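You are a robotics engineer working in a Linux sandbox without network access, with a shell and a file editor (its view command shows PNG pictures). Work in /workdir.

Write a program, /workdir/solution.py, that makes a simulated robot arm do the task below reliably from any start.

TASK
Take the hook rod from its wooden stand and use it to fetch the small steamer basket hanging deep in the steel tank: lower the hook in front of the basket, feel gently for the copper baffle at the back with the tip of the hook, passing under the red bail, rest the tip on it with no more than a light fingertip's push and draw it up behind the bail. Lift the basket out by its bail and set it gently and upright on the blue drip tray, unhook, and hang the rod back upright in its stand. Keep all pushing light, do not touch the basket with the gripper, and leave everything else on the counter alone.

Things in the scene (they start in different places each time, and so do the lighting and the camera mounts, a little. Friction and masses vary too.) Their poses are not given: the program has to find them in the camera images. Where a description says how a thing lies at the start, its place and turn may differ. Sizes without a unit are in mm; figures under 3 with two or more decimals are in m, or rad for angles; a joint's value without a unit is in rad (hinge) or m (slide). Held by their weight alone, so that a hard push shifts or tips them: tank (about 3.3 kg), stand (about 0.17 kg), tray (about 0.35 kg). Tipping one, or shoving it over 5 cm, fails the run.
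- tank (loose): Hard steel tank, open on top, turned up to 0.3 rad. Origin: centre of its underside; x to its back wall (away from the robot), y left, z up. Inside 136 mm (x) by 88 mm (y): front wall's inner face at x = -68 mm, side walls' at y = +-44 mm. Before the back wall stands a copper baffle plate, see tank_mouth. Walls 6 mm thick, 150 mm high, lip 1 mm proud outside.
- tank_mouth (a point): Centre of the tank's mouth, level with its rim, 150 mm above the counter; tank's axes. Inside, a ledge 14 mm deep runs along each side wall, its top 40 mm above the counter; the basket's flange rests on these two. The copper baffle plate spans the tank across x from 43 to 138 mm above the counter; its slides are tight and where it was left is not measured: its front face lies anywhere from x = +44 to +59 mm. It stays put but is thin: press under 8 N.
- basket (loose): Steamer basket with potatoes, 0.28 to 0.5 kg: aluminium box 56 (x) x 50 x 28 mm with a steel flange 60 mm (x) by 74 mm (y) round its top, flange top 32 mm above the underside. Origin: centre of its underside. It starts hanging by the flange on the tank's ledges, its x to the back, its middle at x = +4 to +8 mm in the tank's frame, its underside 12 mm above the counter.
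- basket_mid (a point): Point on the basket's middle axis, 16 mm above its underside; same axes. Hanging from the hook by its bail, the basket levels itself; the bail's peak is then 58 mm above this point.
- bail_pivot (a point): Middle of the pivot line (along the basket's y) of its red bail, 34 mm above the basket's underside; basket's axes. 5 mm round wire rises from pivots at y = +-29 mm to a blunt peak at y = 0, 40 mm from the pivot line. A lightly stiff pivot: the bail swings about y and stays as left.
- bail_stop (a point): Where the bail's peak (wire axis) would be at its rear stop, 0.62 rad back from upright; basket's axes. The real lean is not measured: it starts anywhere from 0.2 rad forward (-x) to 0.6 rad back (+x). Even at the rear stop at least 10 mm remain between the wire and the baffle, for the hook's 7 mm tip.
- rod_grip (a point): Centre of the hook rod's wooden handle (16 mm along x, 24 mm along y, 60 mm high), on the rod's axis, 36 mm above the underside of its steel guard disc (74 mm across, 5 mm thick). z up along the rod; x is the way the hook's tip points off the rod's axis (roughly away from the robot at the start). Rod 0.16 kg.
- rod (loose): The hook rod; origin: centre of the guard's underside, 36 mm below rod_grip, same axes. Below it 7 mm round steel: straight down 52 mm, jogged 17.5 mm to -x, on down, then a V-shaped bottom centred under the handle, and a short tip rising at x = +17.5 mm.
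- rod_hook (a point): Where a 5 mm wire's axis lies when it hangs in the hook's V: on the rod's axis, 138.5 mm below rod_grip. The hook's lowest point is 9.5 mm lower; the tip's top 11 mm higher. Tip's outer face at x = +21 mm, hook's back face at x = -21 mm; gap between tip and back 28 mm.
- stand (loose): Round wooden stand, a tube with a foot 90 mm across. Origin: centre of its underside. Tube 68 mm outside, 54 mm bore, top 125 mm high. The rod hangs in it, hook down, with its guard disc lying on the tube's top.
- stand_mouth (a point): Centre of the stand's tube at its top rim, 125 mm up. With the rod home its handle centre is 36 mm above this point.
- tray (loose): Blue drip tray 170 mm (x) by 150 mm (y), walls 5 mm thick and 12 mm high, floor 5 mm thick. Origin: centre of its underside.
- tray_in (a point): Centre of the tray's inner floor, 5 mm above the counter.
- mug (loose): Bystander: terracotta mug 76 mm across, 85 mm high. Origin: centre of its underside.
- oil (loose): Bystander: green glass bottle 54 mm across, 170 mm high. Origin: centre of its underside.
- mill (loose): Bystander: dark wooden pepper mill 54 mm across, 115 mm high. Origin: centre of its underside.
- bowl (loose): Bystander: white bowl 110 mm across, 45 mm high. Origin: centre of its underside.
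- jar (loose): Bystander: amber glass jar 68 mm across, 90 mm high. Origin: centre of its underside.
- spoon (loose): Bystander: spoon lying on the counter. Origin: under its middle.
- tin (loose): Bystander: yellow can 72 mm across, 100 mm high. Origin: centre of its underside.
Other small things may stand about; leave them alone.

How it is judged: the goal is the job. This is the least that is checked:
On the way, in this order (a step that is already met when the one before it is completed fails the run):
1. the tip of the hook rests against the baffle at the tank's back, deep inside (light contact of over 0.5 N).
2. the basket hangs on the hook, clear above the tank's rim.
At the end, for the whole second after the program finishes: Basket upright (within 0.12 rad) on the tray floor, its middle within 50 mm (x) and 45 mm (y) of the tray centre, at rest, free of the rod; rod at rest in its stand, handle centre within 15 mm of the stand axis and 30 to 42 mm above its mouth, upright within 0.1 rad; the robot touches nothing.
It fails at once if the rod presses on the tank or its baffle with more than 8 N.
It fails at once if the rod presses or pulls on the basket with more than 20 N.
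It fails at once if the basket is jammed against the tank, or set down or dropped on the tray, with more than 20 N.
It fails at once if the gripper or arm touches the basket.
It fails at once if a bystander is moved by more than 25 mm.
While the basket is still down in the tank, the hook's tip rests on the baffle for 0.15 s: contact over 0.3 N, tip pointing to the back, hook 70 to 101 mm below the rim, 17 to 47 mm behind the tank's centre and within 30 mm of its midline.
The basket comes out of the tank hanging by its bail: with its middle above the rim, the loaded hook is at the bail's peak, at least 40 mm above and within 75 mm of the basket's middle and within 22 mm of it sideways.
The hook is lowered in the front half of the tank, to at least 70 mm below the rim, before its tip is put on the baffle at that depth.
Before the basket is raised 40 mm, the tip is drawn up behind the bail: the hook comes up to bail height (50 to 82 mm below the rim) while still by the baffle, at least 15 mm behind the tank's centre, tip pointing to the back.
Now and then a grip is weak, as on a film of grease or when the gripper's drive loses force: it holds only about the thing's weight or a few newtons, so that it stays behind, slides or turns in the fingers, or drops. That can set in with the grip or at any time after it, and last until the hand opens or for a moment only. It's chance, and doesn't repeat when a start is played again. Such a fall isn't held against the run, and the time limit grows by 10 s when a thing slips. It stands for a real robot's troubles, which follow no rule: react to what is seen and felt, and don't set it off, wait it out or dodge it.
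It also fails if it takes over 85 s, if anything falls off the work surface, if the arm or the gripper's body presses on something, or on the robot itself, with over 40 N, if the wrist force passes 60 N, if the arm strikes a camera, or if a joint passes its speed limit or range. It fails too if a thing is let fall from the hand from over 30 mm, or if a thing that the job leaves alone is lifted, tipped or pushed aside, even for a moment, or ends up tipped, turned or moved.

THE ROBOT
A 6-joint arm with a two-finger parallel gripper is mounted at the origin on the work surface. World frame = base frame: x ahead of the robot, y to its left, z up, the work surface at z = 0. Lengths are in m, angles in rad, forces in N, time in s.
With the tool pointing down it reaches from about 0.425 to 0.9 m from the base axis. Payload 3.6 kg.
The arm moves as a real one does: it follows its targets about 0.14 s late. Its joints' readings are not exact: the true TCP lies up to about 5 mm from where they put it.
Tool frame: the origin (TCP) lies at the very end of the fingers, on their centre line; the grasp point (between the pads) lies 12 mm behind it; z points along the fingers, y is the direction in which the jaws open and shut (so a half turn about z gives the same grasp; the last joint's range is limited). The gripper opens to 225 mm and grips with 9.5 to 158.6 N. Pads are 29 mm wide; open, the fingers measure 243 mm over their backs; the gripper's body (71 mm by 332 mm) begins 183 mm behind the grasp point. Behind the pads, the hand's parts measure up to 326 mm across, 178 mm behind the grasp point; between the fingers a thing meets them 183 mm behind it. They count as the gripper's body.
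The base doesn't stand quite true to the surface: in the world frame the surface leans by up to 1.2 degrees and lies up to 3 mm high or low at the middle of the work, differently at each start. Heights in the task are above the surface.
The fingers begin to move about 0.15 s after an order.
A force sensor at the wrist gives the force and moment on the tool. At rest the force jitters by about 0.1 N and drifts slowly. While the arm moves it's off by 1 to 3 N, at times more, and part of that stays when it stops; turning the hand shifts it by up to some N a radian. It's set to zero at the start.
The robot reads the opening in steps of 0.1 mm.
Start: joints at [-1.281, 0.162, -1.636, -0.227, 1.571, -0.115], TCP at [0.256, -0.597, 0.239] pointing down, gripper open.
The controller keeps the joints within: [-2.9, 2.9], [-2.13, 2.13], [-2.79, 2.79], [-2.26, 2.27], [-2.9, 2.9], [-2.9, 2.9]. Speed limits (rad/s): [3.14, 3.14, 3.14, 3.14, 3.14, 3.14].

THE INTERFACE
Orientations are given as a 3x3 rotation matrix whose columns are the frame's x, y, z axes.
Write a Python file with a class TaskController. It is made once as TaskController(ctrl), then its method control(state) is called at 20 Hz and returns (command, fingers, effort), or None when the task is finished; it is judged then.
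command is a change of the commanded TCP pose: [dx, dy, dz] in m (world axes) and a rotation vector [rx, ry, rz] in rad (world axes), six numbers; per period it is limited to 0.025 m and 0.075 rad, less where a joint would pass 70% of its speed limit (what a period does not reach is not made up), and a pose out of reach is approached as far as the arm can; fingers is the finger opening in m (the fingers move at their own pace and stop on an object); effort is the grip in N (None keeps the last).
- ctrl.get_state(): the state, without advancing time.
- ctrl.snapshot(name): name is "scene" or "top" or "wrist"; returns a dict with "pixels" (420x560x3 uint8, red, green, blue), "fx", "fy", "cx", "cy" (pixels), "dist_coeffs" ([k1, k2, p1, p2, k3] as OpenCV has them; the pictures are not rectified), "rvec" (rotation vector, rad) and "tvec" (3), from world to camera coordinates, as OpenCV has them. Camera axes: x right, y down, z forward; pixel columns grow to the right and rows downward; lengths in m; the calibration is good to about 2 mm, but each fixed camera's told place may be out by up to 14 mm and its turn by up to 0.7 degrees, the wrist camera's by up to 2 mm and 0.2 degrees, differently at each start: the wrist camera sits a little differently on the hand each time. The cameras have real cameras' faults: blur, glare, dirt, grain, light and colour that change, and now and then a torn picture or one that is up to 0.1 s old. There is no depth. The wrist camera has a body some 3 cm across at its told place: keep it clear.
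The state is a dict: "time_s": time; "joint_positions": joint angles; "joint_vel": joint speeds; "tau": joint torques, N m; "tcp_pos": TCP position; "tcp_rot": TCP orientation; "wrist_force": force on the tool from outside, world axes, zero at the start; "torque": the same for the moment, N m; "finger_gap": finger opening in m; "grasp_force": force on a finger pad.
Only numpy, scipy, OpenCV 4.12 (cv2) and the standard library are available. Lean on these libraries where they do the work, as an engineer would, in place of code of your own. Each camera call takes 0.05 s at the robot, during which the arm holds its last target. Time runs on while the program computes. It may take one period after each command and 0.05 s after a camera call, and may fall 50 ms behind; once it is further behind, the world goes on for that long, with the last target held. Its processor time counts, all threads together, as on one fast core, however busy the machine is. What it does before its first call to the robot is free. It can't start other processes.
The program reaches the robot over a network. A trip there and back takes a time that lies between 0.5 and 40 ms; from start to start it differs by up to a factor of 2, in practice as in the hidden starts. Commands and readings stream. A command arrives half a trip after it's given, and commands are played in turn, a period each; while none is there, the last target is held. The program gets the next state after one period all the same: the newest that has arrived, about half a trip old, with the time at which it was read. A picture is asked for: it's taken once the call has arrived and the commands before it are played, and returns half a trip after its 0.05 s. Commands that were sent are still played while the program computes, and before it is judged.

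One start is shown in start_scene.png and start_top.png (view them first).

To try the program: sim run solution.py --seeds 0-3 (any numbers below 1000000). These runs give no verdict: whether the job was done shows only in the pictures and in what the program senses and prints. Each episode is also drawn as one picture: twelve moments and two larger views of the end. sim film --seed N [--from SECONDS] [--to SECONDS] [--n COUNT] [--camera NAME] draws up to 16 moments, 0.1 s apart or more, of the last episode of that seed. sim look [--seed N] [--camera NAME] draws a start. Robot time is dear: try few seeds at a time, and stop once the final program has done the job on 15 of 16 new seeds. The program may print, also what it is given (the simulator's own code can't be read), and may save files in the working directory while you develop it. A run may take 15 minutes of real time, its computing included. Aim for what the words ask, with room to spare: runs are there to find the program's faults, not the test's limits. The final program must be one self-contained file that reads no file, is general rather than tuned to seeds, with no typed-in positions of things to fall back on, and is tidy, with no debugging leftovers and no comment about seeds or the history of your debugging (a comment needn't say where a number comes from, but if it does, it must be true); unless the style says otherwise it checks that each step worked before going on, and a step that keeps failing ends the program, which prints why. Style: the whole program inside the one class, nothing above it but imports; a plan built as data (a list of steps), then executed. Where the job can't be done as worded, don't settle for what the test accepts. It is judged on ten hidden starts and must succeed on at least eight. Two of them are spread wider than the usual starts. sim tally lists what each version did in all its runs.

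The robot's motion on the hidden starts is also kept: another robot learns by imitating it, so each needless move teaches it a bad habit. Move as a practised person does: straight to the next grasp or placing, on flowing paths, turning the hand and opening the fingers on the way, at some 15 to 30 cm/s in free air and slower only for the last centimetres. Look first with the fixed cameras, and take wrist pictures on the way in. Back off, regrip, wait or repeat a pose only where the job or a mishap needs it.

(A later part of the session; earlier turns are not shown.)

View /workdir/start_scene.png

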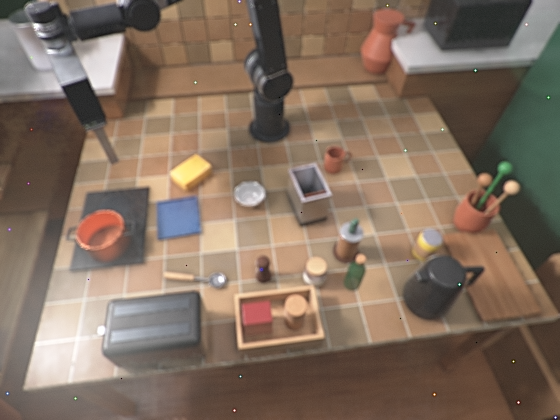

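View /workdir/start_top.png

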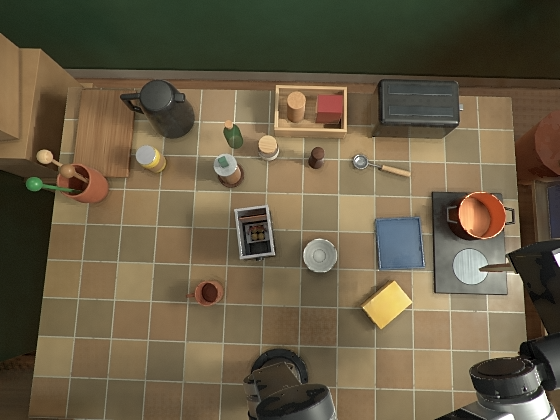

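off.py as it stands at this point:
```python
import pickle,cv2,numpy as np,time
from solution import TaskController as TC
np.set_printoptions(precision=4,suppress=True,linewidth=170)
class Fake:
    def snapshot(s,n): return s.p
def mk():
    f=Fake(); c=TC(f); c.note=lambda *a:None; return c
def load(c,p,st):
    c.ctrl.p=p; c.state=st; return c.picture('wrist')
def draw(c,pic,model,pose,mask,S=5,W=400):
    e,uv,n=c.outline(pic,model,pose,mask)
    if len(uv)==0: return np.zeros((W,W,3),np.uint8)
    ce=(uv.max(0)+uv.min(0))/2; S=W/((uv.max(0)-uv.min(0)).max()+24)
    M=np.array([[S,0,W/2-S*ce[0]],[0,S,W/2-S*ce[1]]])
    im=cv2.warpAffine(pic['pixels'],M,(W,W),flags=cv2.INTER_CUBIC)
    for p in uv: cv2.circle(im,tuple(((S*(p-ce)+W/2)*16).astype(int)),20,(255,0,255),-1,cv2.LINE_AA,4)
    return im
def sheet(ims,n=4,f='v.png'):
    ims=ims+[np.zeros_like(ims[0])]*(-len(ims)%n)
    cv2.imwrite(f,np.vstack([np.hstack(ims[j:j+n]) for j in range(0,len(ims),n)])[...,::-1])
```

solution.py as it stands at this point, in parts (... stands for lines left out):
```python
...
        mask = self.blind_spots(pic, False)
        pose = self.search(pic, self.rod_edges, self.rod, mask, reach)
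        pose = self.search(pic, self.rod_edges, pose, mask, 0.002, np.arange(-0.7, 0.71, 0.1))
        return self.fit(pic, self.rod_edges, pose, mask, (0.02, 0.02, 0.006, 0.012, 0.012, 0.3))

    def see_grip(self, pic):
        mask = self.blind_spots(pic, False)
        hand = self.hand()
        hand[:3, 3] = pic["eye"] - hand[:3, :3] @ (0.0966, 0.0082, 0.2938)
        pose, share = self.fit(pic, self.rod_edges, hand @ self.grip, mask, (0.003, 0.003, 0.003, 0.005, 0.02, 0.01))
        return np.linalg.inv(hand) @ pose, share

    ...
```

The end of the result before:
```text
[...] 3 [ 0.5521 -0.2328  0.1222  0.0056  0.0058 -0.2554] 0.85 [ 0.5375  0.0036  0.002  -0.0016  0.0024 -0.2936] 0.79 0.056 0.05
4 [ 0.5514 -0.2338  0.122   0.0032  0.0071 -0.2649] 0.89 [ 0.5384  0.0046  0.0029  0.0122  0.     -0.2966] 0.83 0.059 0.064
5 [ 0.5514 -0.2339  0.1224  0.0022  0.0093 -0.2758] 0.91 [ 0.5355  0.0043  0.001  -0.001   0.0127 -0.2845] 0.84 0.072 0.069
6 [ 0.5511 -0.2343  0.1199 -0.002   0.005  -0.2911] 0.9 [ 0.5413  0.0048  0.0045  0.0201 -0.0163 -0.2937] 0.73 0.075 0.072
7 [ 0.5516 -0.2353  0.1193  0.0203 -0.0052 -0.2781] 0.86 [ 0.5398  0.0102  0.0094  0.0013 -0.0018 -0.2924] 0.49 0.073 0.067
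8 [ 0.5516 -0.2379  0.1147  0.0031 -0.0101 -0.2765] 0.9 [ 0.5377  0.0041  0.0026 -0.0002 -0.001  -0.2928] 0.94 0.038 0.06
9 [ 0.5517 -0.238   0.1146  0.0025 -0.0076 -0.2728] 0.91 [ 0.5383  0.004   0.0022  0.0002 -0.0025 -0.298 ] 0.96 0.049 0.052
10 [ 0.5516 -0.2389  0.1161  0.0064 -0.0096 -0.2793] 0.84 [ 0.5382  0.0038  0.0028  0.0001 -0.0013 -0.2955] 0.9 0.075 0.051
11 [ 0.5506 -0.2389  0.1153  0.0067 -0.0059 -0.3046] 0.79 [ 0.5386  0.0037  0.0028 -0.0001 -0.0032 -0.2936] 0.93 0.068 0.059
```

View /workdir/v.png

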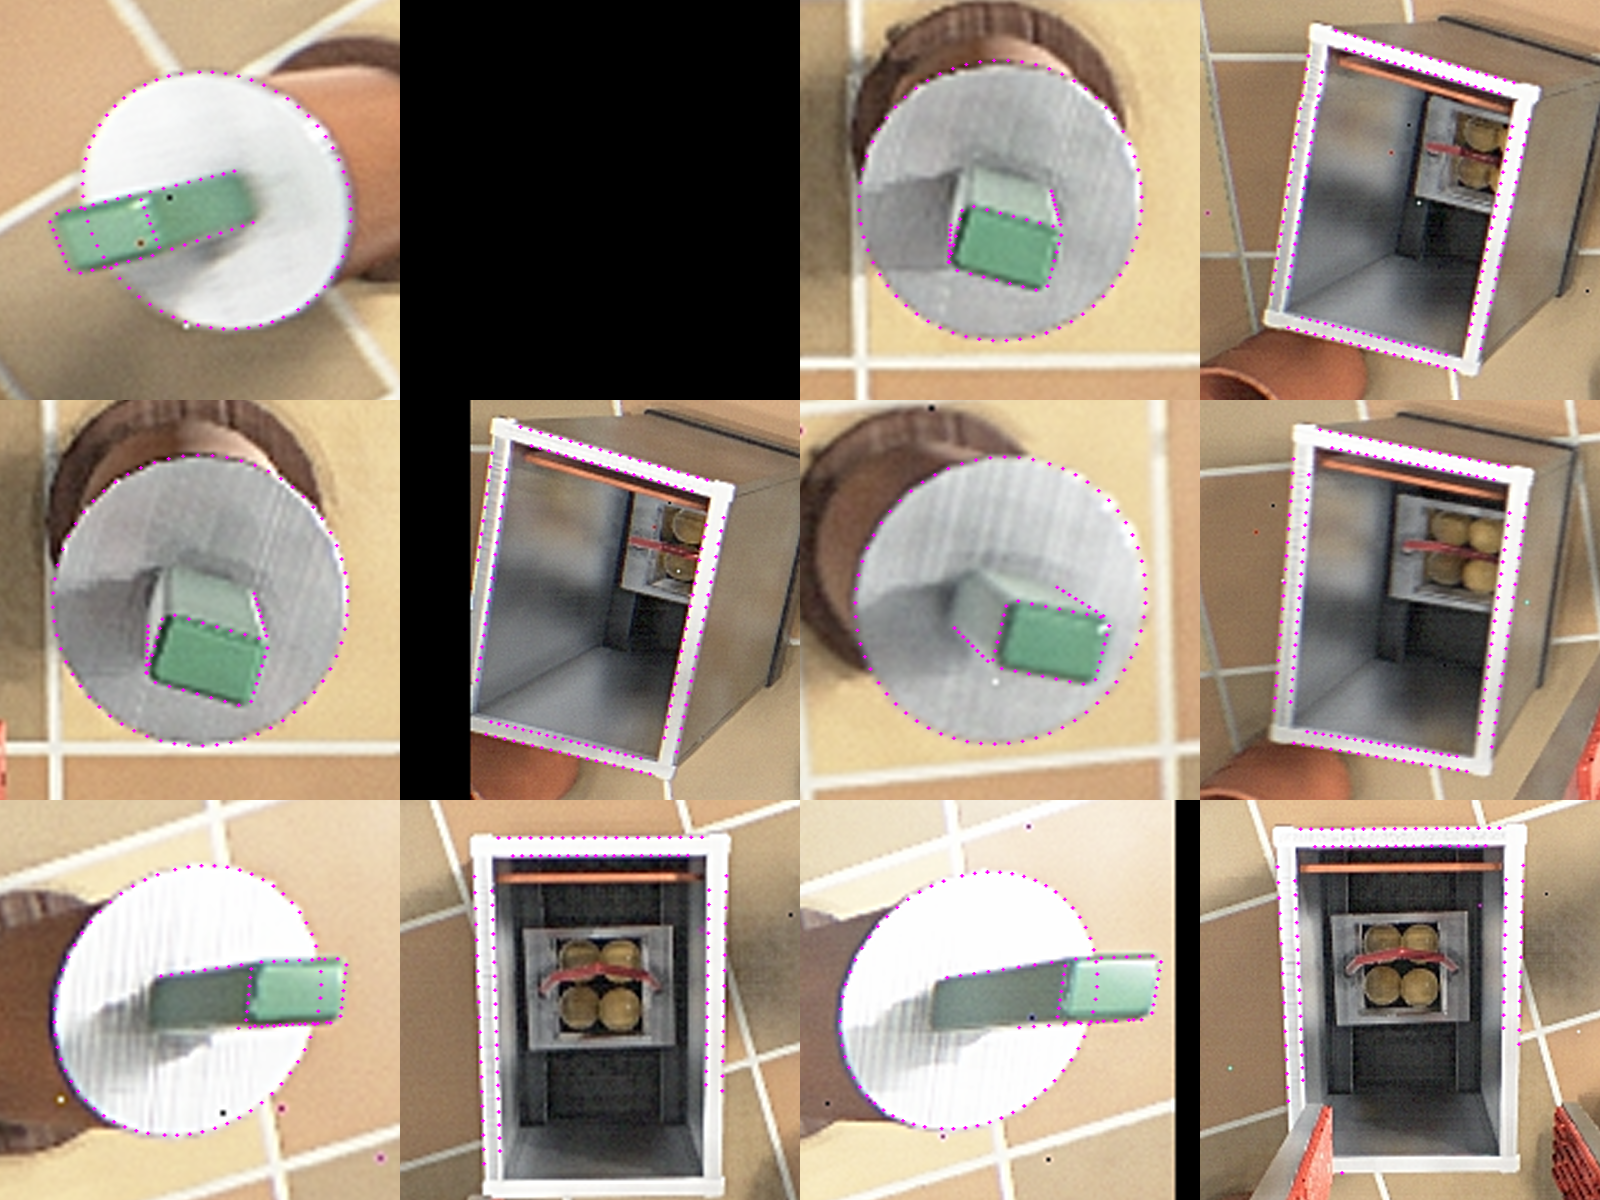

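```bash
cd /workdir; sed -i 's/(0.02, 0.02, 0.006, 0.012/(0.02, 0.02, 0.001, 0.012/; s/(0.003, 0.003, 0.003, 0.005, 0.02, 0.01)/(0.003, 0.003, 0.0003, 0.005, 0.02, 0.01)/' solution.py; cat solution.py hooks.py > dev.py; sim run dev.py --seeds 0; cat > lg.py <<'E'
import pickle,sys,numpy as np
np.set_printoptions(precision=2,suppress=True,linewidth=170,floatmode='fixed',sign=' ')
L,P,N=pickle.load(open(f'd/r{sys.argv[1]}.pkl','rb'))
t0,t1,k=float(sys.argv[2]),float(sys.argv[3]),int(sys.argv[4])
for st,q,h in [l for l in L if t0<=l[0]['time_s']<=t1][::k]:
    print('%.2f'%st['time_s'],h*1000,(st['tcp_pos']-q[:3])*1000,st['wrist_force'],st['torque']*10,'%.1f %.1f'%(st['finger_gap']*1000,st['grasp_force']))
E
```

```text
seed 0: ran (34.96 s)
  peaks (forces smoothed over 0.04 s; joint_speed as a share of its limit): {'wrist_N': 7.61, 'joint_speed': 0.25}
  printed:
    0.00 survey
    0.00 survey 0.4914966 0.4704204 0.2461813 [ 0.544  0.003  0.     0.     0.    -0.3  ] [0.601 0.339 0.    0.    0.    0.   ] [ 0.556 -0.234  0.125  0.     0.     0.   ]
    0.20 reach_rod
    2.35 rod [ 0.552  -0.2337  0.1242  0.004   0.0075 -0.2908] 0.8611
    3.53 rod [ 0.5516 -0.2327  0.1236  0.0029  0.0071 -0.2873] 0.9259
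    4.92 rod [ 0.5516 -0.233   0.1233  0.0215 -0.0048 -0.1731] 0.7363
    4.92 grip_rod
    6.21 pred grip [-0.0001  0.0002 -0.0168  0.0219 -0.0037  0.1147]
    6.21 grip [-0.     -0.0005 -0.0162  0.0006  0.0174 -0.0004] 0.7963 0.0235
    6.21 carry_to_tank
    8.49 tank [ 0.5378  0.0041  0.0039  0.0001 -0.0028 -0.2932] 0.6275
    8.49 grip [-0.0002 -0.0006 -0.0162  0.0008  0.0153 -0.0013] 0.8148
    8.97 tank [ 0.5387  0.0039  0.0016  0.0004 -0.0031 -0.2979] 0.945
    8.97 grip [ 0.0001 -0.0006 -0.0163  0.001   0.0147 -0.0023] 0.8704
    9.36 lower_hook
    10.86 tank [ 0.5387  0.0036  0.003  -0.0007 -0.0048 -0.2955] 0.8167
    10.86 grip [-0.     -0.0006 -0.0163  0.0011  0.0145 -0.0025] 0.8704
    10.86 feel_baffle
    15.69 touch [ 0.0348 -0.0005  0.06  ]
    16.29 draw_up
    18.18 lift_basket
    20.13 set_down
    25.48 unhook
    27.27 hang_rod
    31.85 let_go
    saved 0
seed 0 drawn, picture: /workdir/pics/film_14_0.png
1 run
```

View /workdir/pics/film_14_0.png

```bash
cd /workdir; python3 lg.py 0 4.9 7.4 2; echo; python3 lg.py 0 10.8 15.2 3; echo; python3 lg.py 0 15.2 17.4 1; echo;python3 lg.py 0 17.4 35 4; cat > pv.py <<'E'
from off import *
import sys
L,P,N=pickle.load(open(f'd/r{sys.argv[1]}.pkl','rb'))
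a=int(sys.argv[2]) if len(sys.argv)>2 else 2
ims=[]
for p in P[a:a+16]:
    im=cv2.resize(p['pic']['pixels'][70:350,140:420],(440,440),interpolation=cv2.INTER_CUBIC) if p['name']=='wrist' else cv2.resize(p['pic']['pixels'],(440,440))
    cv2.putText(im,'%.1f'%p['state']['time_s'],(5,20),0,.7,(0,0,255),2); ims.append(im)
sheet(ims)
E
python3 pv.py 0
```

View /workdir/v.png

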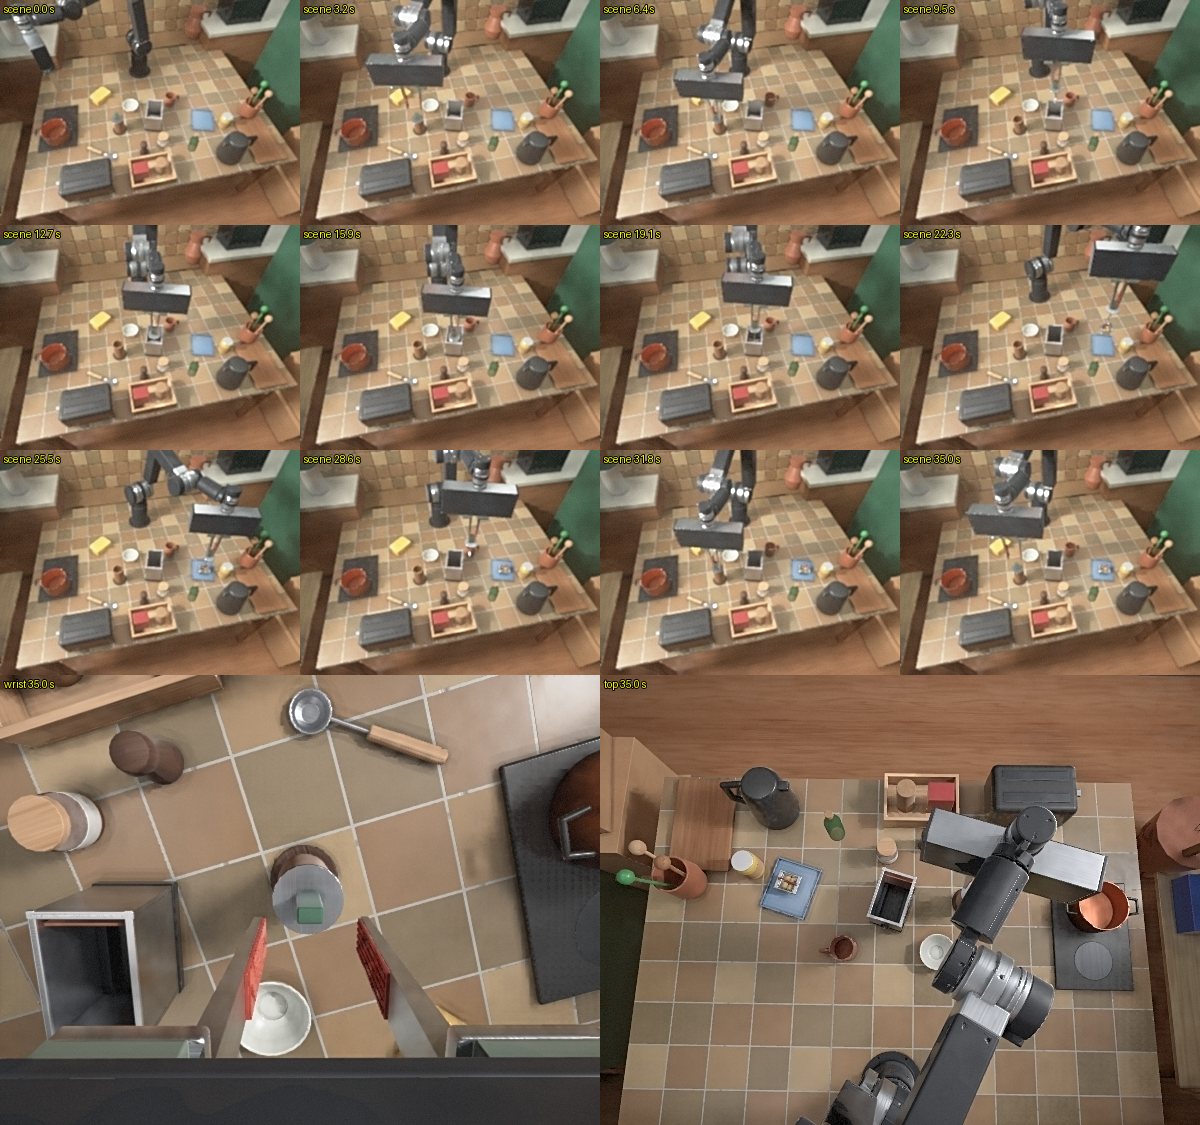

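```text
4.92 [  77.60 -223.56   22.75] [ 0.19 -0.64  1.65] [-5.26 -1.34  0.26] [-0.46  1.76  0.43] 70.0 0.0
5.11 [  77.36 -223.49   21.98] [ 0.09 -0.57  0.88] [-5.44 -1.40  0.21] [-0.54  1.89  0.53] 70.0 0.0
5.21 [  77.26 -223.48   21.76] [ 0.03 -0.55  0.67] [-5.24 -1.21  0.29] [-0.42  1.72  0.43] 69.6 0.0
5.31 [  77.19 -223.45   21.65] [-0.00 -0.51  0.56] [-5.22 -1.15  0.28] [-0.32  1.67  0.23] 59.6 0.0
5.41 [  77.16 -223.44   21.60] [-0.02 -0.50  0.51] [-5.22 -1.03  0.32] [-0.34  1.63  0.35] 46.5 0.0
5.51 [  77.18 -223.47   21.61] [-0.02 -0.53  0.52] [-5.23 -1.09  0.43] [-0.34  1.69  0.24] 33.1 0.0
5.61 [  77.25 -223.47   21.63] [ 0.03 -0.54  0.54] [-5.52 -0.77  2.64] [ 0.18  2.13  0.36] 23.5 90.0
5.71 [  77.30 -223.49   21.66] [ 0.07 -0.57  0.56] [-5.32 -1.71  1.23] [-0.86  1.81  0.40] 23.5 89.9
5.81 [  77.29 -223.50   21.66] [ 0.06 -0.58  0.57] [-5.21 -1.57  1.07] [-1.07  1.24  0.36] 23.5 89.9
5.91 [  77.29 -223.48   21.65] [ 0.07 -0.56  0.56] [-5.19 -1.63  1.03] [-1.01  0.92  0.17] 23.5 89.9
6.01 [  77.32 -223.47   21.68] [ 0.09 -0.56  0.58] [-5.14 -1.67  1.04] [-1.05  0.77  0.17] 23.5 89.9
6.11 [  77.27 -223.48   21.64] [ 0.05 -0.56  0.54] [-5.09 -1.75  1.06] [-1.04  0.64  0.28] 23.5 89.9
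6.21 [  75.45 -223.90   21.51] [ 0.04 -0.55  0.47] [-5.07 -1.72  0.97] [-1.17  0.52  0.22] 23.5 89.9
6.39 [  75.48 -223.92   21.52] [ 0.06 -0.57 -2.38] [-5.04 -1.77  1.01] [-1.17  0.45  0.22] 23.5 89.9
6.49 [  75.48 -223.93   21.52] [  0.06  -0.58 -12.17] [-5.03 -1.66  0.97] [-1.02  0.36  0.20] 23.5 89.9
6.59 [  74.68 -223.71   21.52] [ -0.45  -0.26 -30.38] [-3.04 -2.81  4.35] [-2.41 -5.55 -0.05] 23.5 90.0
6.69 [  69.73 -222.57   25.74] [ -3.75   1.66 -50.88] [-5.15 -0.70 -5.55] [ 0.14  2.74  0.45] 23.5 89.9
6.79 [  70.06 -222.70   41.91] [ -3.44   1.43 -61.57] [-5.44 -1.75 -3.78] [-0.83  1.34  0.40] 23.5 89.9
6.89 [  71.03 -222.89   64.91] [ -2.65   1.01 -65.43] [-5.20 -1.66 -1.37] [-0.67  1.32  0.41] 23.5 89.9
6.99 [  71.87 -223.09   90.94] [ -1.99   0.62 -64.10] [-5.02 -1.58 -1.14] [-0.75  1.35  0.43] 23.5 89.9
7.09 [  72.52 -223.23  117.56] [ -1.45   0.23 -55.69] [-5.69 -0.98 -0.22] [-0.70  1.44  0.39] 23.5 89.9
7.19 [  73.11 -223.37  142.28] [ -0.51  -2.95 -40.75] [-5.37 -1.05  1.28] [-0.64  1.23  0.55] 23.5 89.9
7.29 [  73.30 -223.41  161.48] [  1.28 -12.99 -24.36] [-5.23 -1.79  0.97] [-1.11  0.94  0.46] 23.5 89.9
7.39 [  71.84 -221.44  173.02] [  3.59 -29.12 -12.84] [-5.09 -3.69  1.02] [-4.20  1.01  0.36] 23.5 89.9

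10.81 [-35.76  -0.25  61.64] [-0.16 -0.24  2.14] [-5.38 -1.53 -1.61] [-0.16  2.54  0.38] 23.5 89.9
11.04 [-35.61   0.13  59.11] [-3.22  0.78  0.84] [-5.29 -1.31 -1.28] [-0.27  2.50  0.39] 23.5 89.9
11.19 [-36.03   0.06  57.22] [-10.22   2.95  -1.28] [-5.88 -1.08 -0.58] [-0.26  2.62  0.33] 23.5 89.9
11.34 [-33.26   0.55  54.76] [-13.81   4.69  -3.95] [-5.97 -1.22 -2.22] [-0.09  2.93  0.41] 23.5 89.9
11.49 [-23.45   1.43  57.19] [-11.69   4.89  -1.70] [-5.38 -0.95 -2.06] [ 0.13  2.27  0.44] 23.5 89.9
11.64 [-14.64   0.57  58.45] [-10.72   3.79  -0.63] [-5.36 -1.62 -0.63] [-0.02  2.44  0.40] 23.5 89.9
11.79 [-6.65  0.09 59.08] [-10.29   3.18  -0.19] [-5.47 -1.51 -1.39] [-0.24  2.42  0.37] 23.5 89.9
11.94 [ 1.00 -0.10 59.49] [-10.07   2.93   0.03] [-4.86 -1.37 -1.50] [-0.08  2.57  0.39] 23.5 89.9
12.09 [ 8.42 -0.18 59.76] [-6.42  1.76  0.23] [-4.99 -1.21 -1.53] [-0.18  2.44  0.34] 23.5 89.9
12.24 [14.11 -0.17 59.98] [-1.04  0.12  0.47] [-4.57 -1.33 -1.49] [-0.39  1.53  0.38] 23.5 89.9
12.39 [15.21 -0.17 60.00] [-0.68  0.02  0.49] [-5.41 -1.11 -1.42] [-0.02  2.57  0.41] 23.5 89.9
12.54 [15.68 -0.13 60.03] [-1.09  0.18  0.52] [-5.49 -1.06 -1.36] [-0.07  2.51  0.50] 23.5 89.9
12.69 [16.48 -0.14 60.00] [-1.17  0.20  0.49] [-5.49 -1.25 -1.42] [-0.12  2.65  0.51] 23.5 89.9
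12.84 [17.40 -0.50 59.98] [-1.24 -0.07  0.47] [-5.46 -1.13 -1.29] [-0.13  2.57  0.45] 23.5 89.9
12.99 [18.28 -0.50 59.96] [-1.25 -0.07  0.45] [-5.29 -1.41 -1.31] [-0.23  2.51  0.36] 23.5 89.9
13.14 [19.13 -0.52 59.91] [-1.29 -0.07  0.40] [-5.21 -1.37 -1.28] [-0.06  2.59  0.26] 23.5 89.9
13.29 [20.15 -0.51 59.96] [-1.20 -0.09  0.45] [-5.44 -1.33 -1.69] [-0.12  2.74  0.22] 23.5 89.9
13.44 [21.31 -0.50 60.10] [-1.01 -0.14  0.60] [-5.62 -1.13 -1.34] [-0.05  2.71  0.36] 23.5 89.9
13.59 [22.18 -0.46 60.08] [-1.02 -0.10  0.58] [-5.46 -1.26 -1.52] [-0.07  2.75  0.35] 23.5 89.9
13.74 [23.09 -0.47 60.11] [-1.02 -0.11  0.61] [-5.48 -1.30 -1.38] [-0.16  2.68  0.34] 23.5 89.9
13.89 [23.96 -0.50 60.07] [-1.04 -0.13  0.56] [-5.40 -1.24 -1.47] [ 0.02  2.60  0.33] 23.5 89.9
14.04 [24.85 -0.49 60.07] [-1.05 -0.12  0.56] [-5.47 -1.07 -1.39] [-0.06  2.68  0.43] 23.5 89.9
14.19 [25.74 -0.50 60.08] [-1.05 -0.12  0.57] [-5.45 -1.26 -1.38] [-0.09  2.60  0.47] 23.5 89.9
14.34 [26.65 -0.50 60.08] [-1.05 -0.13  0.58] [-5.53 -1.25 -1.32] [ 0.07  2.67  0.25] 23.5 89.9
14.49 [27.48 -0.51 60.02] [-1.11 -0.12  0.51] [-5.64 -1.07 -1.45] [ 0.57  3.87  0.30] 23.5 89.9
14.64 [28.40 -0.49 60.03] [-1.09 -0.11  0.52] [-5.69 -1.29 -1.59] [ 0.63  3.91  0.39] 23.5 89.9
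14.79 [29.31 -0.52 60.05] [-1.09 -0.13  0.55] [-5.66 -1.15 -1.48] [ 0.60  3.78  0.43] 23.5 89.9
14.94 [30.22 -0.52 60.05] [-1.08 -0.14  0.54] [-5.72 -1.29 -1.53] [ 0.72  3.86  0.24] 23.5 89.9
15.09 [31.15 -0.50 60.08] [-1.05 -0.13  0.57] [-5.84 -1.00 -1.41] [ 0.76  4.01  0.35] 23.5 89.9

15.24 [32.08 -0.54 60.08] [-1.04 -0.17  0.58] [-5.57 -1.02 -1.51] [ 0.69  3.90  0.28] 23.5 89.9
15.29 [32.37 -0.52 60.08] [-1.04 -0.14  0.57] [-5.73 -1.01 -1.51] [ 0.79  3.84  0.29] 23.5 89.9
15.34 [32.69 -0.50 60.10] [-1.03 -0.14  0.60] [-5.85 -1.17 -1.56] [ 0.74  3.95  0.50] 23.5 89.9
15.39 [32.97 -0.52 60.08] [-1.04 -0.15  0.58] [-5.66 -1.31 -1.43] [ 0.81  3.98  0.36] 23.5 89.9
15.44 [33.30 -0.52 60.10] [-1.02 -0.15  0.60] [-5.66 -1.18 -1.43] [ 0.75  3.88  0.24] 23.5 89.9
15.49 [33.59 -0.53 60.10] [-1.03 -0.16  0.59] [-5.79 -1.17 -1.46] [ 0.82  3.78  0.40] 23.5 89.9
15.54 [33.89 -0.49 60.09] [-1.02 -0.13  0.58] [-5.81 -1.25 -1.52] [ 0.77  3.97  0.36] 23.5 89.9
15.59 [34.20 -0.52 60.10] [-1.02 -0.16  0.59] [-5.75 -1.29 -1.43] [ 0.85  4.07  0.40] 23.5 89.9
15.64 [34.50 -0.52 60.09] [-1.01 -0.16  0.59] [-5.54 -1.27 -1.49] [ 0.94  4.22  0.31] 23.5 89.9
15.69 [34.76 -0.49 60.04] [-0.76 -0.21  0.54] [-6.48 -0.95 -1.38] [ 2.02  7.99  0.35] 23.5 89.9
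15.74 [34.98 -0.44 60.01] [-0.52 -0.24  0.50] [-6.73 -1.11 -1.24] [  1.00  10.14   0.25] 23.5 89.9
15.79 [35.22 -0.26 59.98] [-0.24 -0.18  0.48] [-7.09 -0.69 -1.36] [  2.30  12.38   0.41] 23.5 89.9
15.84 [35.36 -0.16 59.93] [-0.07 -0.15  0.43] [-7.68 -0.56 -1.29] [  2.83  14.08   0.31] 23.5 89.9
15.89 [35.45 -0.16 59.91] [ 0.02 -0.18  0.41] [-7.96 -0.60 -1.21] [  3.14  15.23   0.34] 23.5 89.9
15.94 [35.51 -0.15 59.91] [ 0.08 -0.18  0.41] [-8.16 -0.45 -1.25] [  3.35  15.78   0.42] 23.5 89.9
15.99 [35.53 -0.17 59.90] [ 0.10 -0.21  0.40] [-8.36 -0.50 -1.25] [  3.29  16.13   0.29] 23.5 89.9
16.04 [35.58 -0.16 59.94] [ 0.14 -0.22  0.44] [-8.29 -0.57 -1.46] [  3.52  16.26   0.26] 23.5 89.9
16.09 [35.57 -0.15 59.94] [ 0.13 -0.21  0.44] [-8.34 -0.48 -1.50] [  3.47  16.48   0.38] 23.5 89.9
16.14 [35.57 -0.13 59.94] [ 0.14 -0.18  0.44] [-8.27 -0.42 -1.68] [  3.54  16.48   0.20] 23.5 89.9
16.19 [35.61 -0.15 59.97] [ 0.17 -0.22  0.47] [-8.22 -0.41 -1.84] [  3.44  16.68   0.31] 23.5 89.9
16.24 [35.61 -0.15 59.97] [ 0.16 -0.22  0.47] [-8.45 -0.47 -1.89] [  3.63  16.74   0.48] 23.5 89.9
16.29 [35.62 -0.14 59.98] [ 0.18 -0.21  0.41] [-8.44 -0.44 -1.99] [  3.73  16.94   0.28] 23.5 89.9
16.43 [35.65 -0.15 60.01] [ 0.20 -0.23 -0.14] [-8.57 -0.50 -2.00] [  3.94  17.17   0.19] 23.5 89.9
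16.48 [35.67 -0.16 60.02] [ 0.21 -0.24 -1.23] [-8.44 -0.40 -2.12] [  4.06  17.25   0.30] 23.5 89.9
16.53 [35.70 -0.12 60.04] [ 0.26 -0.22 -2.41] [-8.87 -0.23 -2.21] [  4.39  18.11   0.33] 23.5 89.9
16.58 [35.96 -0.10 60.28] [ 0.46 -0.27 -3.38] [-9.51 -0.05 -2.69] [  5.30  21.14   0.26] 23.5 89.9
16.63 [36.25 -0.04 60.69] [ 0.73 -0.30 -4.18] [-9.54  0.40 -1.63] [  7.00  23.11   0.41] 23.5 89.9
16.68 [36.01 -0.08 61.02] [ 0.62 -0.29 -5.06] [-8.88 -0.22 -2.40] [  4.57  17.55   0.43] 23.5 89.9
16.73 [35.79 -0.12 61.46] [ 0.53 -0.28 -5.83] [-8.03 -0.13 -2.02] [  3.96  15.11   0.33] 23.5 89.9
16.78 [35.55 -0.17 61.97] [ 0.43 -0.28 -6.53] [-7.58 -0.51 -1.93] [  3.20  12.64   0.36] 23.5 89.9
16.83 [35.34 -0.22 62.52] [ 0.35 -0.28 -7.18] [-5.80 -0.64 -2.66] [ 2.43  8.68  0.26] 23.5 89.9
16.88 [35.14 -0.25 63.52] [ 0.22 -0.26 -7.40] [-6.13 -1.16 -2.30] [ 1.50  8.23  0.42] 23.5 89.9
16.93 [35.21 -0.22 65.00] [ 0.24 -0.25 -7.12] [-6.31 -1.20 -2.05] [ 1.96  9.52  0.30] 23.5 89.9
16.98 [35.25 -0.22 66.59] [ 0.21 -0.25 -6.74] [-6.86 -0.78 -1.74] [  2.46  10.66   0.26] 23.5 89.9
17.03 [35.21 -0.24 68.11] [ 0.12 -0.24 -6.43] [-6.99 -1.31 -2.17] [ 2.54  9.49  0.27] 23.5 89.9
17.08 [35.19 -0.25 69.62] [ 0.05 -0.24 -6.13] [-6.91 -1.56 -3.02] [  0.81  10.30   0.33] 23.5 89.9
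17.13 [35.25 -0.22 71.13] [ 0.05 -0.23 -5.72] [-6.94 -0.60 -2.56] [  2.18  10.37   0.44] 23.5 89.9
17.18 [35.31 -0.24 72.62] [ 0.06 -0.25 -4.81] [-7.31 -0.61 -3.04] [  2.48  11.23   0.47] 23.5 89.9
17.23 [35.32 -0.23 74.01] [ 0.03 -0.23 -3.49] [-7.14 -0.96 -3.09] [  2.63  11.71   0.35] 23.5 89.9
17.28 [35.36 -0.22 75.33] [ 0.16 -0.27 -2.20] [-7.41 -0.67 -2.88] [  2.77  12.45   0.34] 23.5 89.9
17.33 [35.43 -0.22 76.46] [ 1.11 -0.56 -1.24] [-7.64 -0.66 -2.55] [  3.13  13.78   0.33] 23.5 89.9
17.38 [35.47 -0.23 77.19] [ 2.86 -1.11 -0.84] [-7.55 -0.80 -2.92] [  3.27  13.77   0.42] 23.5 89.9

17.43 [35.40 -0.22 77.59] [ 4.65 -1.65 -0.80] [-7.01 -0.90 -3.41] [  2.85  11.94   0.40] 23.5 89.9
17.63 [35.40 -0.25 82.51] [11.32 -3.83  2.68] [-5.73 -0.57 -4.56] [ 1.89  8.45  0.43] 23.5 89.9
17.83 [26.84 -1.63 82.81] [10.42 -4.96  1.51] [-5.00 -2.46 -4.86] [-2.24  2.40  0.29] 23.5 89.9
18.03 [17.00 -1.10 82.65] [ 8.84 -3.89 -0.09] [-5.23 -1.36 -4.64] [ 0.02  2.41  0.30] 23.5 89.9
18.23 [ 8.57 -0.38 83.32] [ 2.20 -1.10 -0.43] [-6.21 -1.48 -5.48] [ 0.58  4.20  0.37] 23.5 89.9
18.43 [ 5.59 -0.26 83.69] [-0.42 -0.15 -5.66] [-5.06 -1.36 -4.85] [ 0.12  2.39  0.29] 23.5 89.9
18.63 [ 1.65 -0.86 85.11] [-3.57  0.32 -9.99] [-5.90 -1.02 -6.56] [ 0.16  4.16  0.37] 23.5 89.9
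18.83 [ 4.84 -0.38 93.73] [-1.04 -0.06 -6.36] [-5.24 -0.69 -5.26] [ 0.07  2.19  0.43] 23.5 89.9
19.03 [  5.82  -0.23 100.02] [ -0.18  -0.20 -18.25] [-5.20 -1.32 -6.25] [ 0.02  2.47  0.34] 23.5 89.9
19.23 [  5.68  -0.27 116.54] [ -0.18  -0.24 -31.34] [-6.20 -0.99 -6.30] [ 0.29  3.70  0.35] 23.5 89.9
19.43 [  6.38  -0.16 145.62] [  0.35  -0.32 -31.88] [-5.37 -1.08 -5.52] [ 0.03  2.02  0.44] 23.5 89.9
19.63 [  6.32  -0.25 175.15] [  0.28  -0.39 -31.97] [-5.80 -0.65 -5.44] [ 0.36  3.70  0.33] 23.5 89.9
19.83 [  6.37  -0.28 204.80] [  0.31  -0.43 -31.93] [-5.47 -1.66 -6.29] [ 0.10  2.11  0.38] 23.5 89.9
20.03 [  6.47  -0.32 236.07] [ -0.05  -0.42 -18.75] [-5.39 -1.45 -5.27] [ 0.32  3.40  0.38] 23.5 89.9
20.40 [  6.00  -0.02 256.92] [-0.79 -1.90  1.94] [-5.14 -1.36 -5.49] [ 0.10  2.63  0.29] 23.5 89.9
20.60 [   5.70    2.19  255.70] [ -3.29 -18.60   0.88] [-5.19 -2.92 -5.40] [-2.32  4.08  0.24] 23.5 89.9
20.80 [   2.90   19.88  255.01] [ -6.71 -37.38   0.51] [-5.69 -3.74 -5.10] [-3.65  2.90  0.38] 23.5 89.9
21.00 [ -3.08  54.80 253.99] [ -8.41 -41.13  -0.21] [-5.94 -1.37 -5.33] [ 1.12  3.00  0.46] 23.5 89.9
21.20 [ -9.45  92.73 252.97] [ -9.59 -41.63  -0.93] [-5.01 -1.75 -4.68] [ 0.02  2.56  0.41] 23.5 89.9
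21.40 [-14.74 131.27 252.54] [ -9.85 -41.88  -1.06] [-5.23 -0.60 -5.48] [-0.05  2.50  0.30] 23.5 89.9
21.60 [-19.83 170.06 252.23] [ -9.92 -41.98  -1.06] [-5.22 -0.85 -5.27] [ 0.48  2.69  0.28] 23.5 89.9
21.80 [-23.98 209.21 252.40] [ -9.20 -42.05  -0.59] [-5.33 -1.12 -5.33] [-0.06  2.71  0.35] 23.5 89.9
22.00 [-26.48 249.11 253.47] [ -7.10 -41.93   0.80] [-5.67 -0.89 -4.82] [ 0.44  3.32  0.32] 23.5 89.9
22.20 [-29.74 289.12 254.23] [ -4.68 -36.45   1.82] [-5.24 -0.95 -5.86] [ 0.41  2.50  0.36] 23.5 89.9
22.40 [-34.80 322.99 253.61] [ -1.76 -15.95   1.27] [-5.24  1.05 -5.35] [ 3.86  2.87  0.47] 23.5 89.9
22.68 [-37.40 338.48 253.09] [ 0.33 -0.71  1.47] [-5.17 -0.98 -5.35] [ 1.03  2.74  0.39] 23.5 89.9
22.88 [-37.39 338.64 253.12] [ 0.32 -0.50 16.81] [-5.27 -1.39 -5.39] [ 0.11  3.15  0.40] 23.5 89.9
23.08 [-37.12 338.98 236.90] [ 1.04 -0.04 29.27] [-5.96 -1.03 -3.57] [ 0.97  2.71  0.38] 23.5 89.9
23.28 [-37.72 338.58 207.55] [ 0.76 -0.07 29.05] [-5.63 -1.66 -5.07] [ 0.03  2.73  0.29] 23.5 89.9
23.48 [-37.90 338.56 178.71] [ 0.56 -0.04 29.35] [-5.11 -0.94 -5.55] [ 1.10  2.47  0.47] 23.5 89.9
23.68 [-37.51 338.96 153.12] [ 0.47 -0.01 32.88] [-6.62 -1.25 -5.44] [ 0.04  2.85  0.40] 23.5 89.9
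23.88 [-37.11 339.47 126.30] [  0.68   0.19  26.48] [-5.07 -1.23 -5.73] [ 0.71  3.04  0.42] 23.5 89.9
24.08 [-37.55 339.24 104.53] [ 0.38  0.10  9.37] [-5.33 -1.10 -7.20] [ 0.01  3.14  0.37] 23.5 89.9
24.28 [-37.54 339.23  97.11] [ 0.34  0.07  7.88] [-4.91 -1.03 -4.78] [ 0.71  3.05  0.40] 23.5 89.9
24.48 [-37.84 339.01  90.59] [ 0.07 -0.02  7.30] [-5.55 -1.40 -5.28] [ 0.36  2.94  0.29] 23.5 89.9
24.68 [-37.99 338.93  84.35] [-0.05 -0.04  6.99] [-5.61 -0.86 -5.08] [ 0.41  3.20  0.45] 23.5 89.9
24.88 [-37.71 339.18  78.71] [ 0.20  0.10  7.28] [-4.91 -1.66 -1.10] [-0.88  2.09  0.36] 23.5 89.9
25.08 [-37.71 339.19  72.86] [ 0.20  0.10  7.37] [-5.27 -1.07 -1.71] [ 0.18  2.70  0.42] 23.5 89.9
25.28 [-37.95 339.04  66.61] [-0.01  0.05  7.05] [-5.19 -1.49 -1.14] [ 0.05  2.58  0.45] 23.5 89.9
25.48 [-38.07 338.99  60.60] [ 0.11 -0.02  3.24] [-5.13 -1.12 -1.55] [ 0.15  2.46  0.30] 23.5 89.9
25.77 [-38.46 338.64  57.33] [11.53 -3.81  0.03] [-4.54 -0.84  0.55] [ 0.39  1.48  0.36] 23.5 89.9
25.97 [-48.80 335.87  53.40] [15.76 -7.50 -3.87] [-4.96 -1.66 -1.59] [-0.39  1.92  0.43] 23.5 89.9
26.17 [-63.61 337.81  56.35] [13.47 -5.17 -0.94] [-5.07 -1.40 -1.78] [ 0.15  2.44  0.29] 23.5 89.9
26.37 [-76.08 338.63  57.55] [ 1.82 -0.92 -2.79] [-6.34 -1.38 -1.34] [ 0.60  4.10  0.40] 23.5 89.9
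26.57 [-77.82 338.78  59.89] [  0.12  -0.42 -28.95] [-5.04 -1.56 -2.87] [ 0.15  2.24  0.37] 23.5 89.9
26.77 [-79.70 337.04  83.54] [ -1.49  -1.32 -57.35] [-5.58 -1.77 -3.84] [ 0.09  2.42  0.42] 23.5 89.9
26.97 [-78.70 338.02 133.15] [ -0.46  -0.75 -51.23] [-5.88 -1.75 -0.61] [ 0.03  2.37  0.42] 23.5 89.9
27.17 [-78.07 338.60 177.71] [ -0.05  -0.42 -19.56] [-5.65 -1.63  1.34] [-0.02  2.36  0.38] 23.5 89.9
27.37 [-78.31 338.37 194.53] [-0.31  2.64 -2.72] [-5.36 -1.22 -0.68] [-0.08  2.64  0.42] 23.5 89.9
27.57 [-77.97 337.45 198.18] [-0.00 31.22  1.89] [-6.04  1.84 -3.42] [ 3.67  3.85  0.47] 23.5 89.9
27.77 [-70.81 309.56 198.17] [-0.09 55.89  3.66] [-5.79  1.33 -1.84] [ 2.67  3.35  0.44] 23.5 89.9
27.97 [-56.20 260.08 196.24] [  0.58  59.33   3.62] [-4.91 -1.38 -1.58] [ 0.37  2.32  0.40] 23.5 89.9
28.17 [-41.25 207.34 194.40] [  0.64  59.46   3.68] [-4.46 -0.38 -1.63] [-0.01  2.33  0.29] 23.5 89.9
28.37 [-26.37 154.48 192.48] [  0.61  59.50   3.64] [-5.65 -0.57 -0.96] [ 0.02  2.31  0.46] 23.5 89.9
28.57 [-11.56 101.71 190.55] [  0.54  59.62   3.60] [-5.08 -1.63 -1.65] [-0.01  2.25  0.35] 23.5 89.9
28.77 [   3.27   48.91  188.60] [  0.50  59.72   3.55] [-5.82 -1.77 -1.41] [-0.02  2.08  0.45] 23.5 89.9
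28.97 [ 18.12  -3.83 186.68] [  0.47  59.87   3.52] [-4.35 -0.18 -0.49] [-0.17  2.01  0.38] 23.5 89.9
29.17 [ 32.24 -56.62 186.67] [-0.70 60.28  5.40] [-4.53 -1.92  0.37] [-0.03  2.80  0.45] 23.5 89.9
29.37 [  43.28 -109.10  181.58] [-3.62 61.59  2.18] [-5.49 -1.77 -1.04] [-0.24  2.00  0.50] 23.5 89.9
29.57 [  58.20 -161.33  179.92] [-3.63 52.10  2.08] [-5.55 -1.70 -1.25] [-1.08  1.87  0.39] 23.5 89.9
29.77 [  70.57 -204.60  178.45] [-4.01 20.51  1.13] [-6.11 -2.88 -1.22] [-3.71  2.55  0.34] 23.5 89.9
30.05 [  79.41 -222.28  177.88] [-0.99  1.01  7.25] [-5.11 -1.54 -1.27] [-1.10  1.73  0.37] 23.5 89.9
30.25 [  85.39 -223.98  176.71] [ 3.18 -1.77 26.08] [-4.56 -1.52  2.37] [-1.10  0.75  0.43] 23.5 89.9
30.45 [  82.47 -223.45  154.61] [ 1.32 -0.86 23.94] [-5.41 -1.38 -1.78] [-0.42  2.06  0.36] 23.5 89.9
30.65 [  81.27 -223.26  133.28] [ 0.54 -0.50 22.56] [-5.67 -1.41 -1.47] [-0.49  1.85  0.52] 23.5 89.9
30.85 [  80.83 -223.21  112.96] [ 0.28 -0.39 22.20] [-5.29 -0.80 -1.13] [-0.50  1.90  0.31] 23.5 89.9
31.05 [  80.61 -223.17   92.87] [ 0.19 -0.35 22.08] [-5.24 -1.18 -1.38] [-0.61  1.80  0.44] 23.5 89.9
31.25 [  80.47 -223.12   72.85] [ 0.16 -0.30 22.03] [-4.92 -0.99 -1.67] [-0.44  1.67  0.43] 23.5 89.9
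31.45 [  80.37 -223.12   52.91] [ 0.15 -0.31 22.05] [-5.70 -1.40 -0.70] [-0.44  1.83  0.35] 23.5 89.9
31.65 [  80.22 -223.11   32.94] [ 0.11 -0.30 13.69] [-5.11 -1.03 -1.18] [-0.49  1.79  0.41] 23.5 89.9
31.85 [  79.68 -222.99   20.37] [-0.23 -0.11  1.12] [-5.38 -0.86 -2.14] [-0.38  1.85  0.47] 23.5 89.9
32.05 [  80.38 -223.16   19.97] [ 0.24 -0.39  0.73] [-5.29 -1.37 -1.03] [-0.73  1.86  0.49] 24.0 6.2
32.25 [  80.50 -223.19   20.03] [ 0.33 -0.43  0.78] [-5.28 -1.58  0.34] [-0.58  1.75  0.49] 46.9 0.0
32.45 [  80.49 -223.17   20.04] [ 0.32 -0.41  0.69] [-5.16 -1.33  0.38] [-0.53  1.80  0.42] 68.7 0.0
32.65 [  80.54 -223.18   20.06] [  0.35  -0.43 -13.99] [-5.18 -1.31  0.50] [-0.51  1.75  0.35] 70.0 0.0
32.85 [  74.85 -221.85   26.17] [ -3.41   1.75 -49.27] [-5.65 -1.43 -3.07] [-0.35  1.75  0.33] 70.0 0.0
33.05 [  76.95 -222.32   64.48] [ -1.94   0.90 -41.25] [-5.06 -1.13  0.76] [-0.71  1.43  0.34] 70.0 0.0
33.25 [  78.22 -222.61   96.26] [ -1.17   0.44 -13.00] [-4.26 -1.15  2.03] [-0.70  1.35  0.43] 70.0 0.0
33.45 [  79.04 -222.79  105.89] [-0.78  0.22 -3.37] [-5.32 -1.01  0.68] [-0.54  1.61  0.33] 70.0 0.0
```

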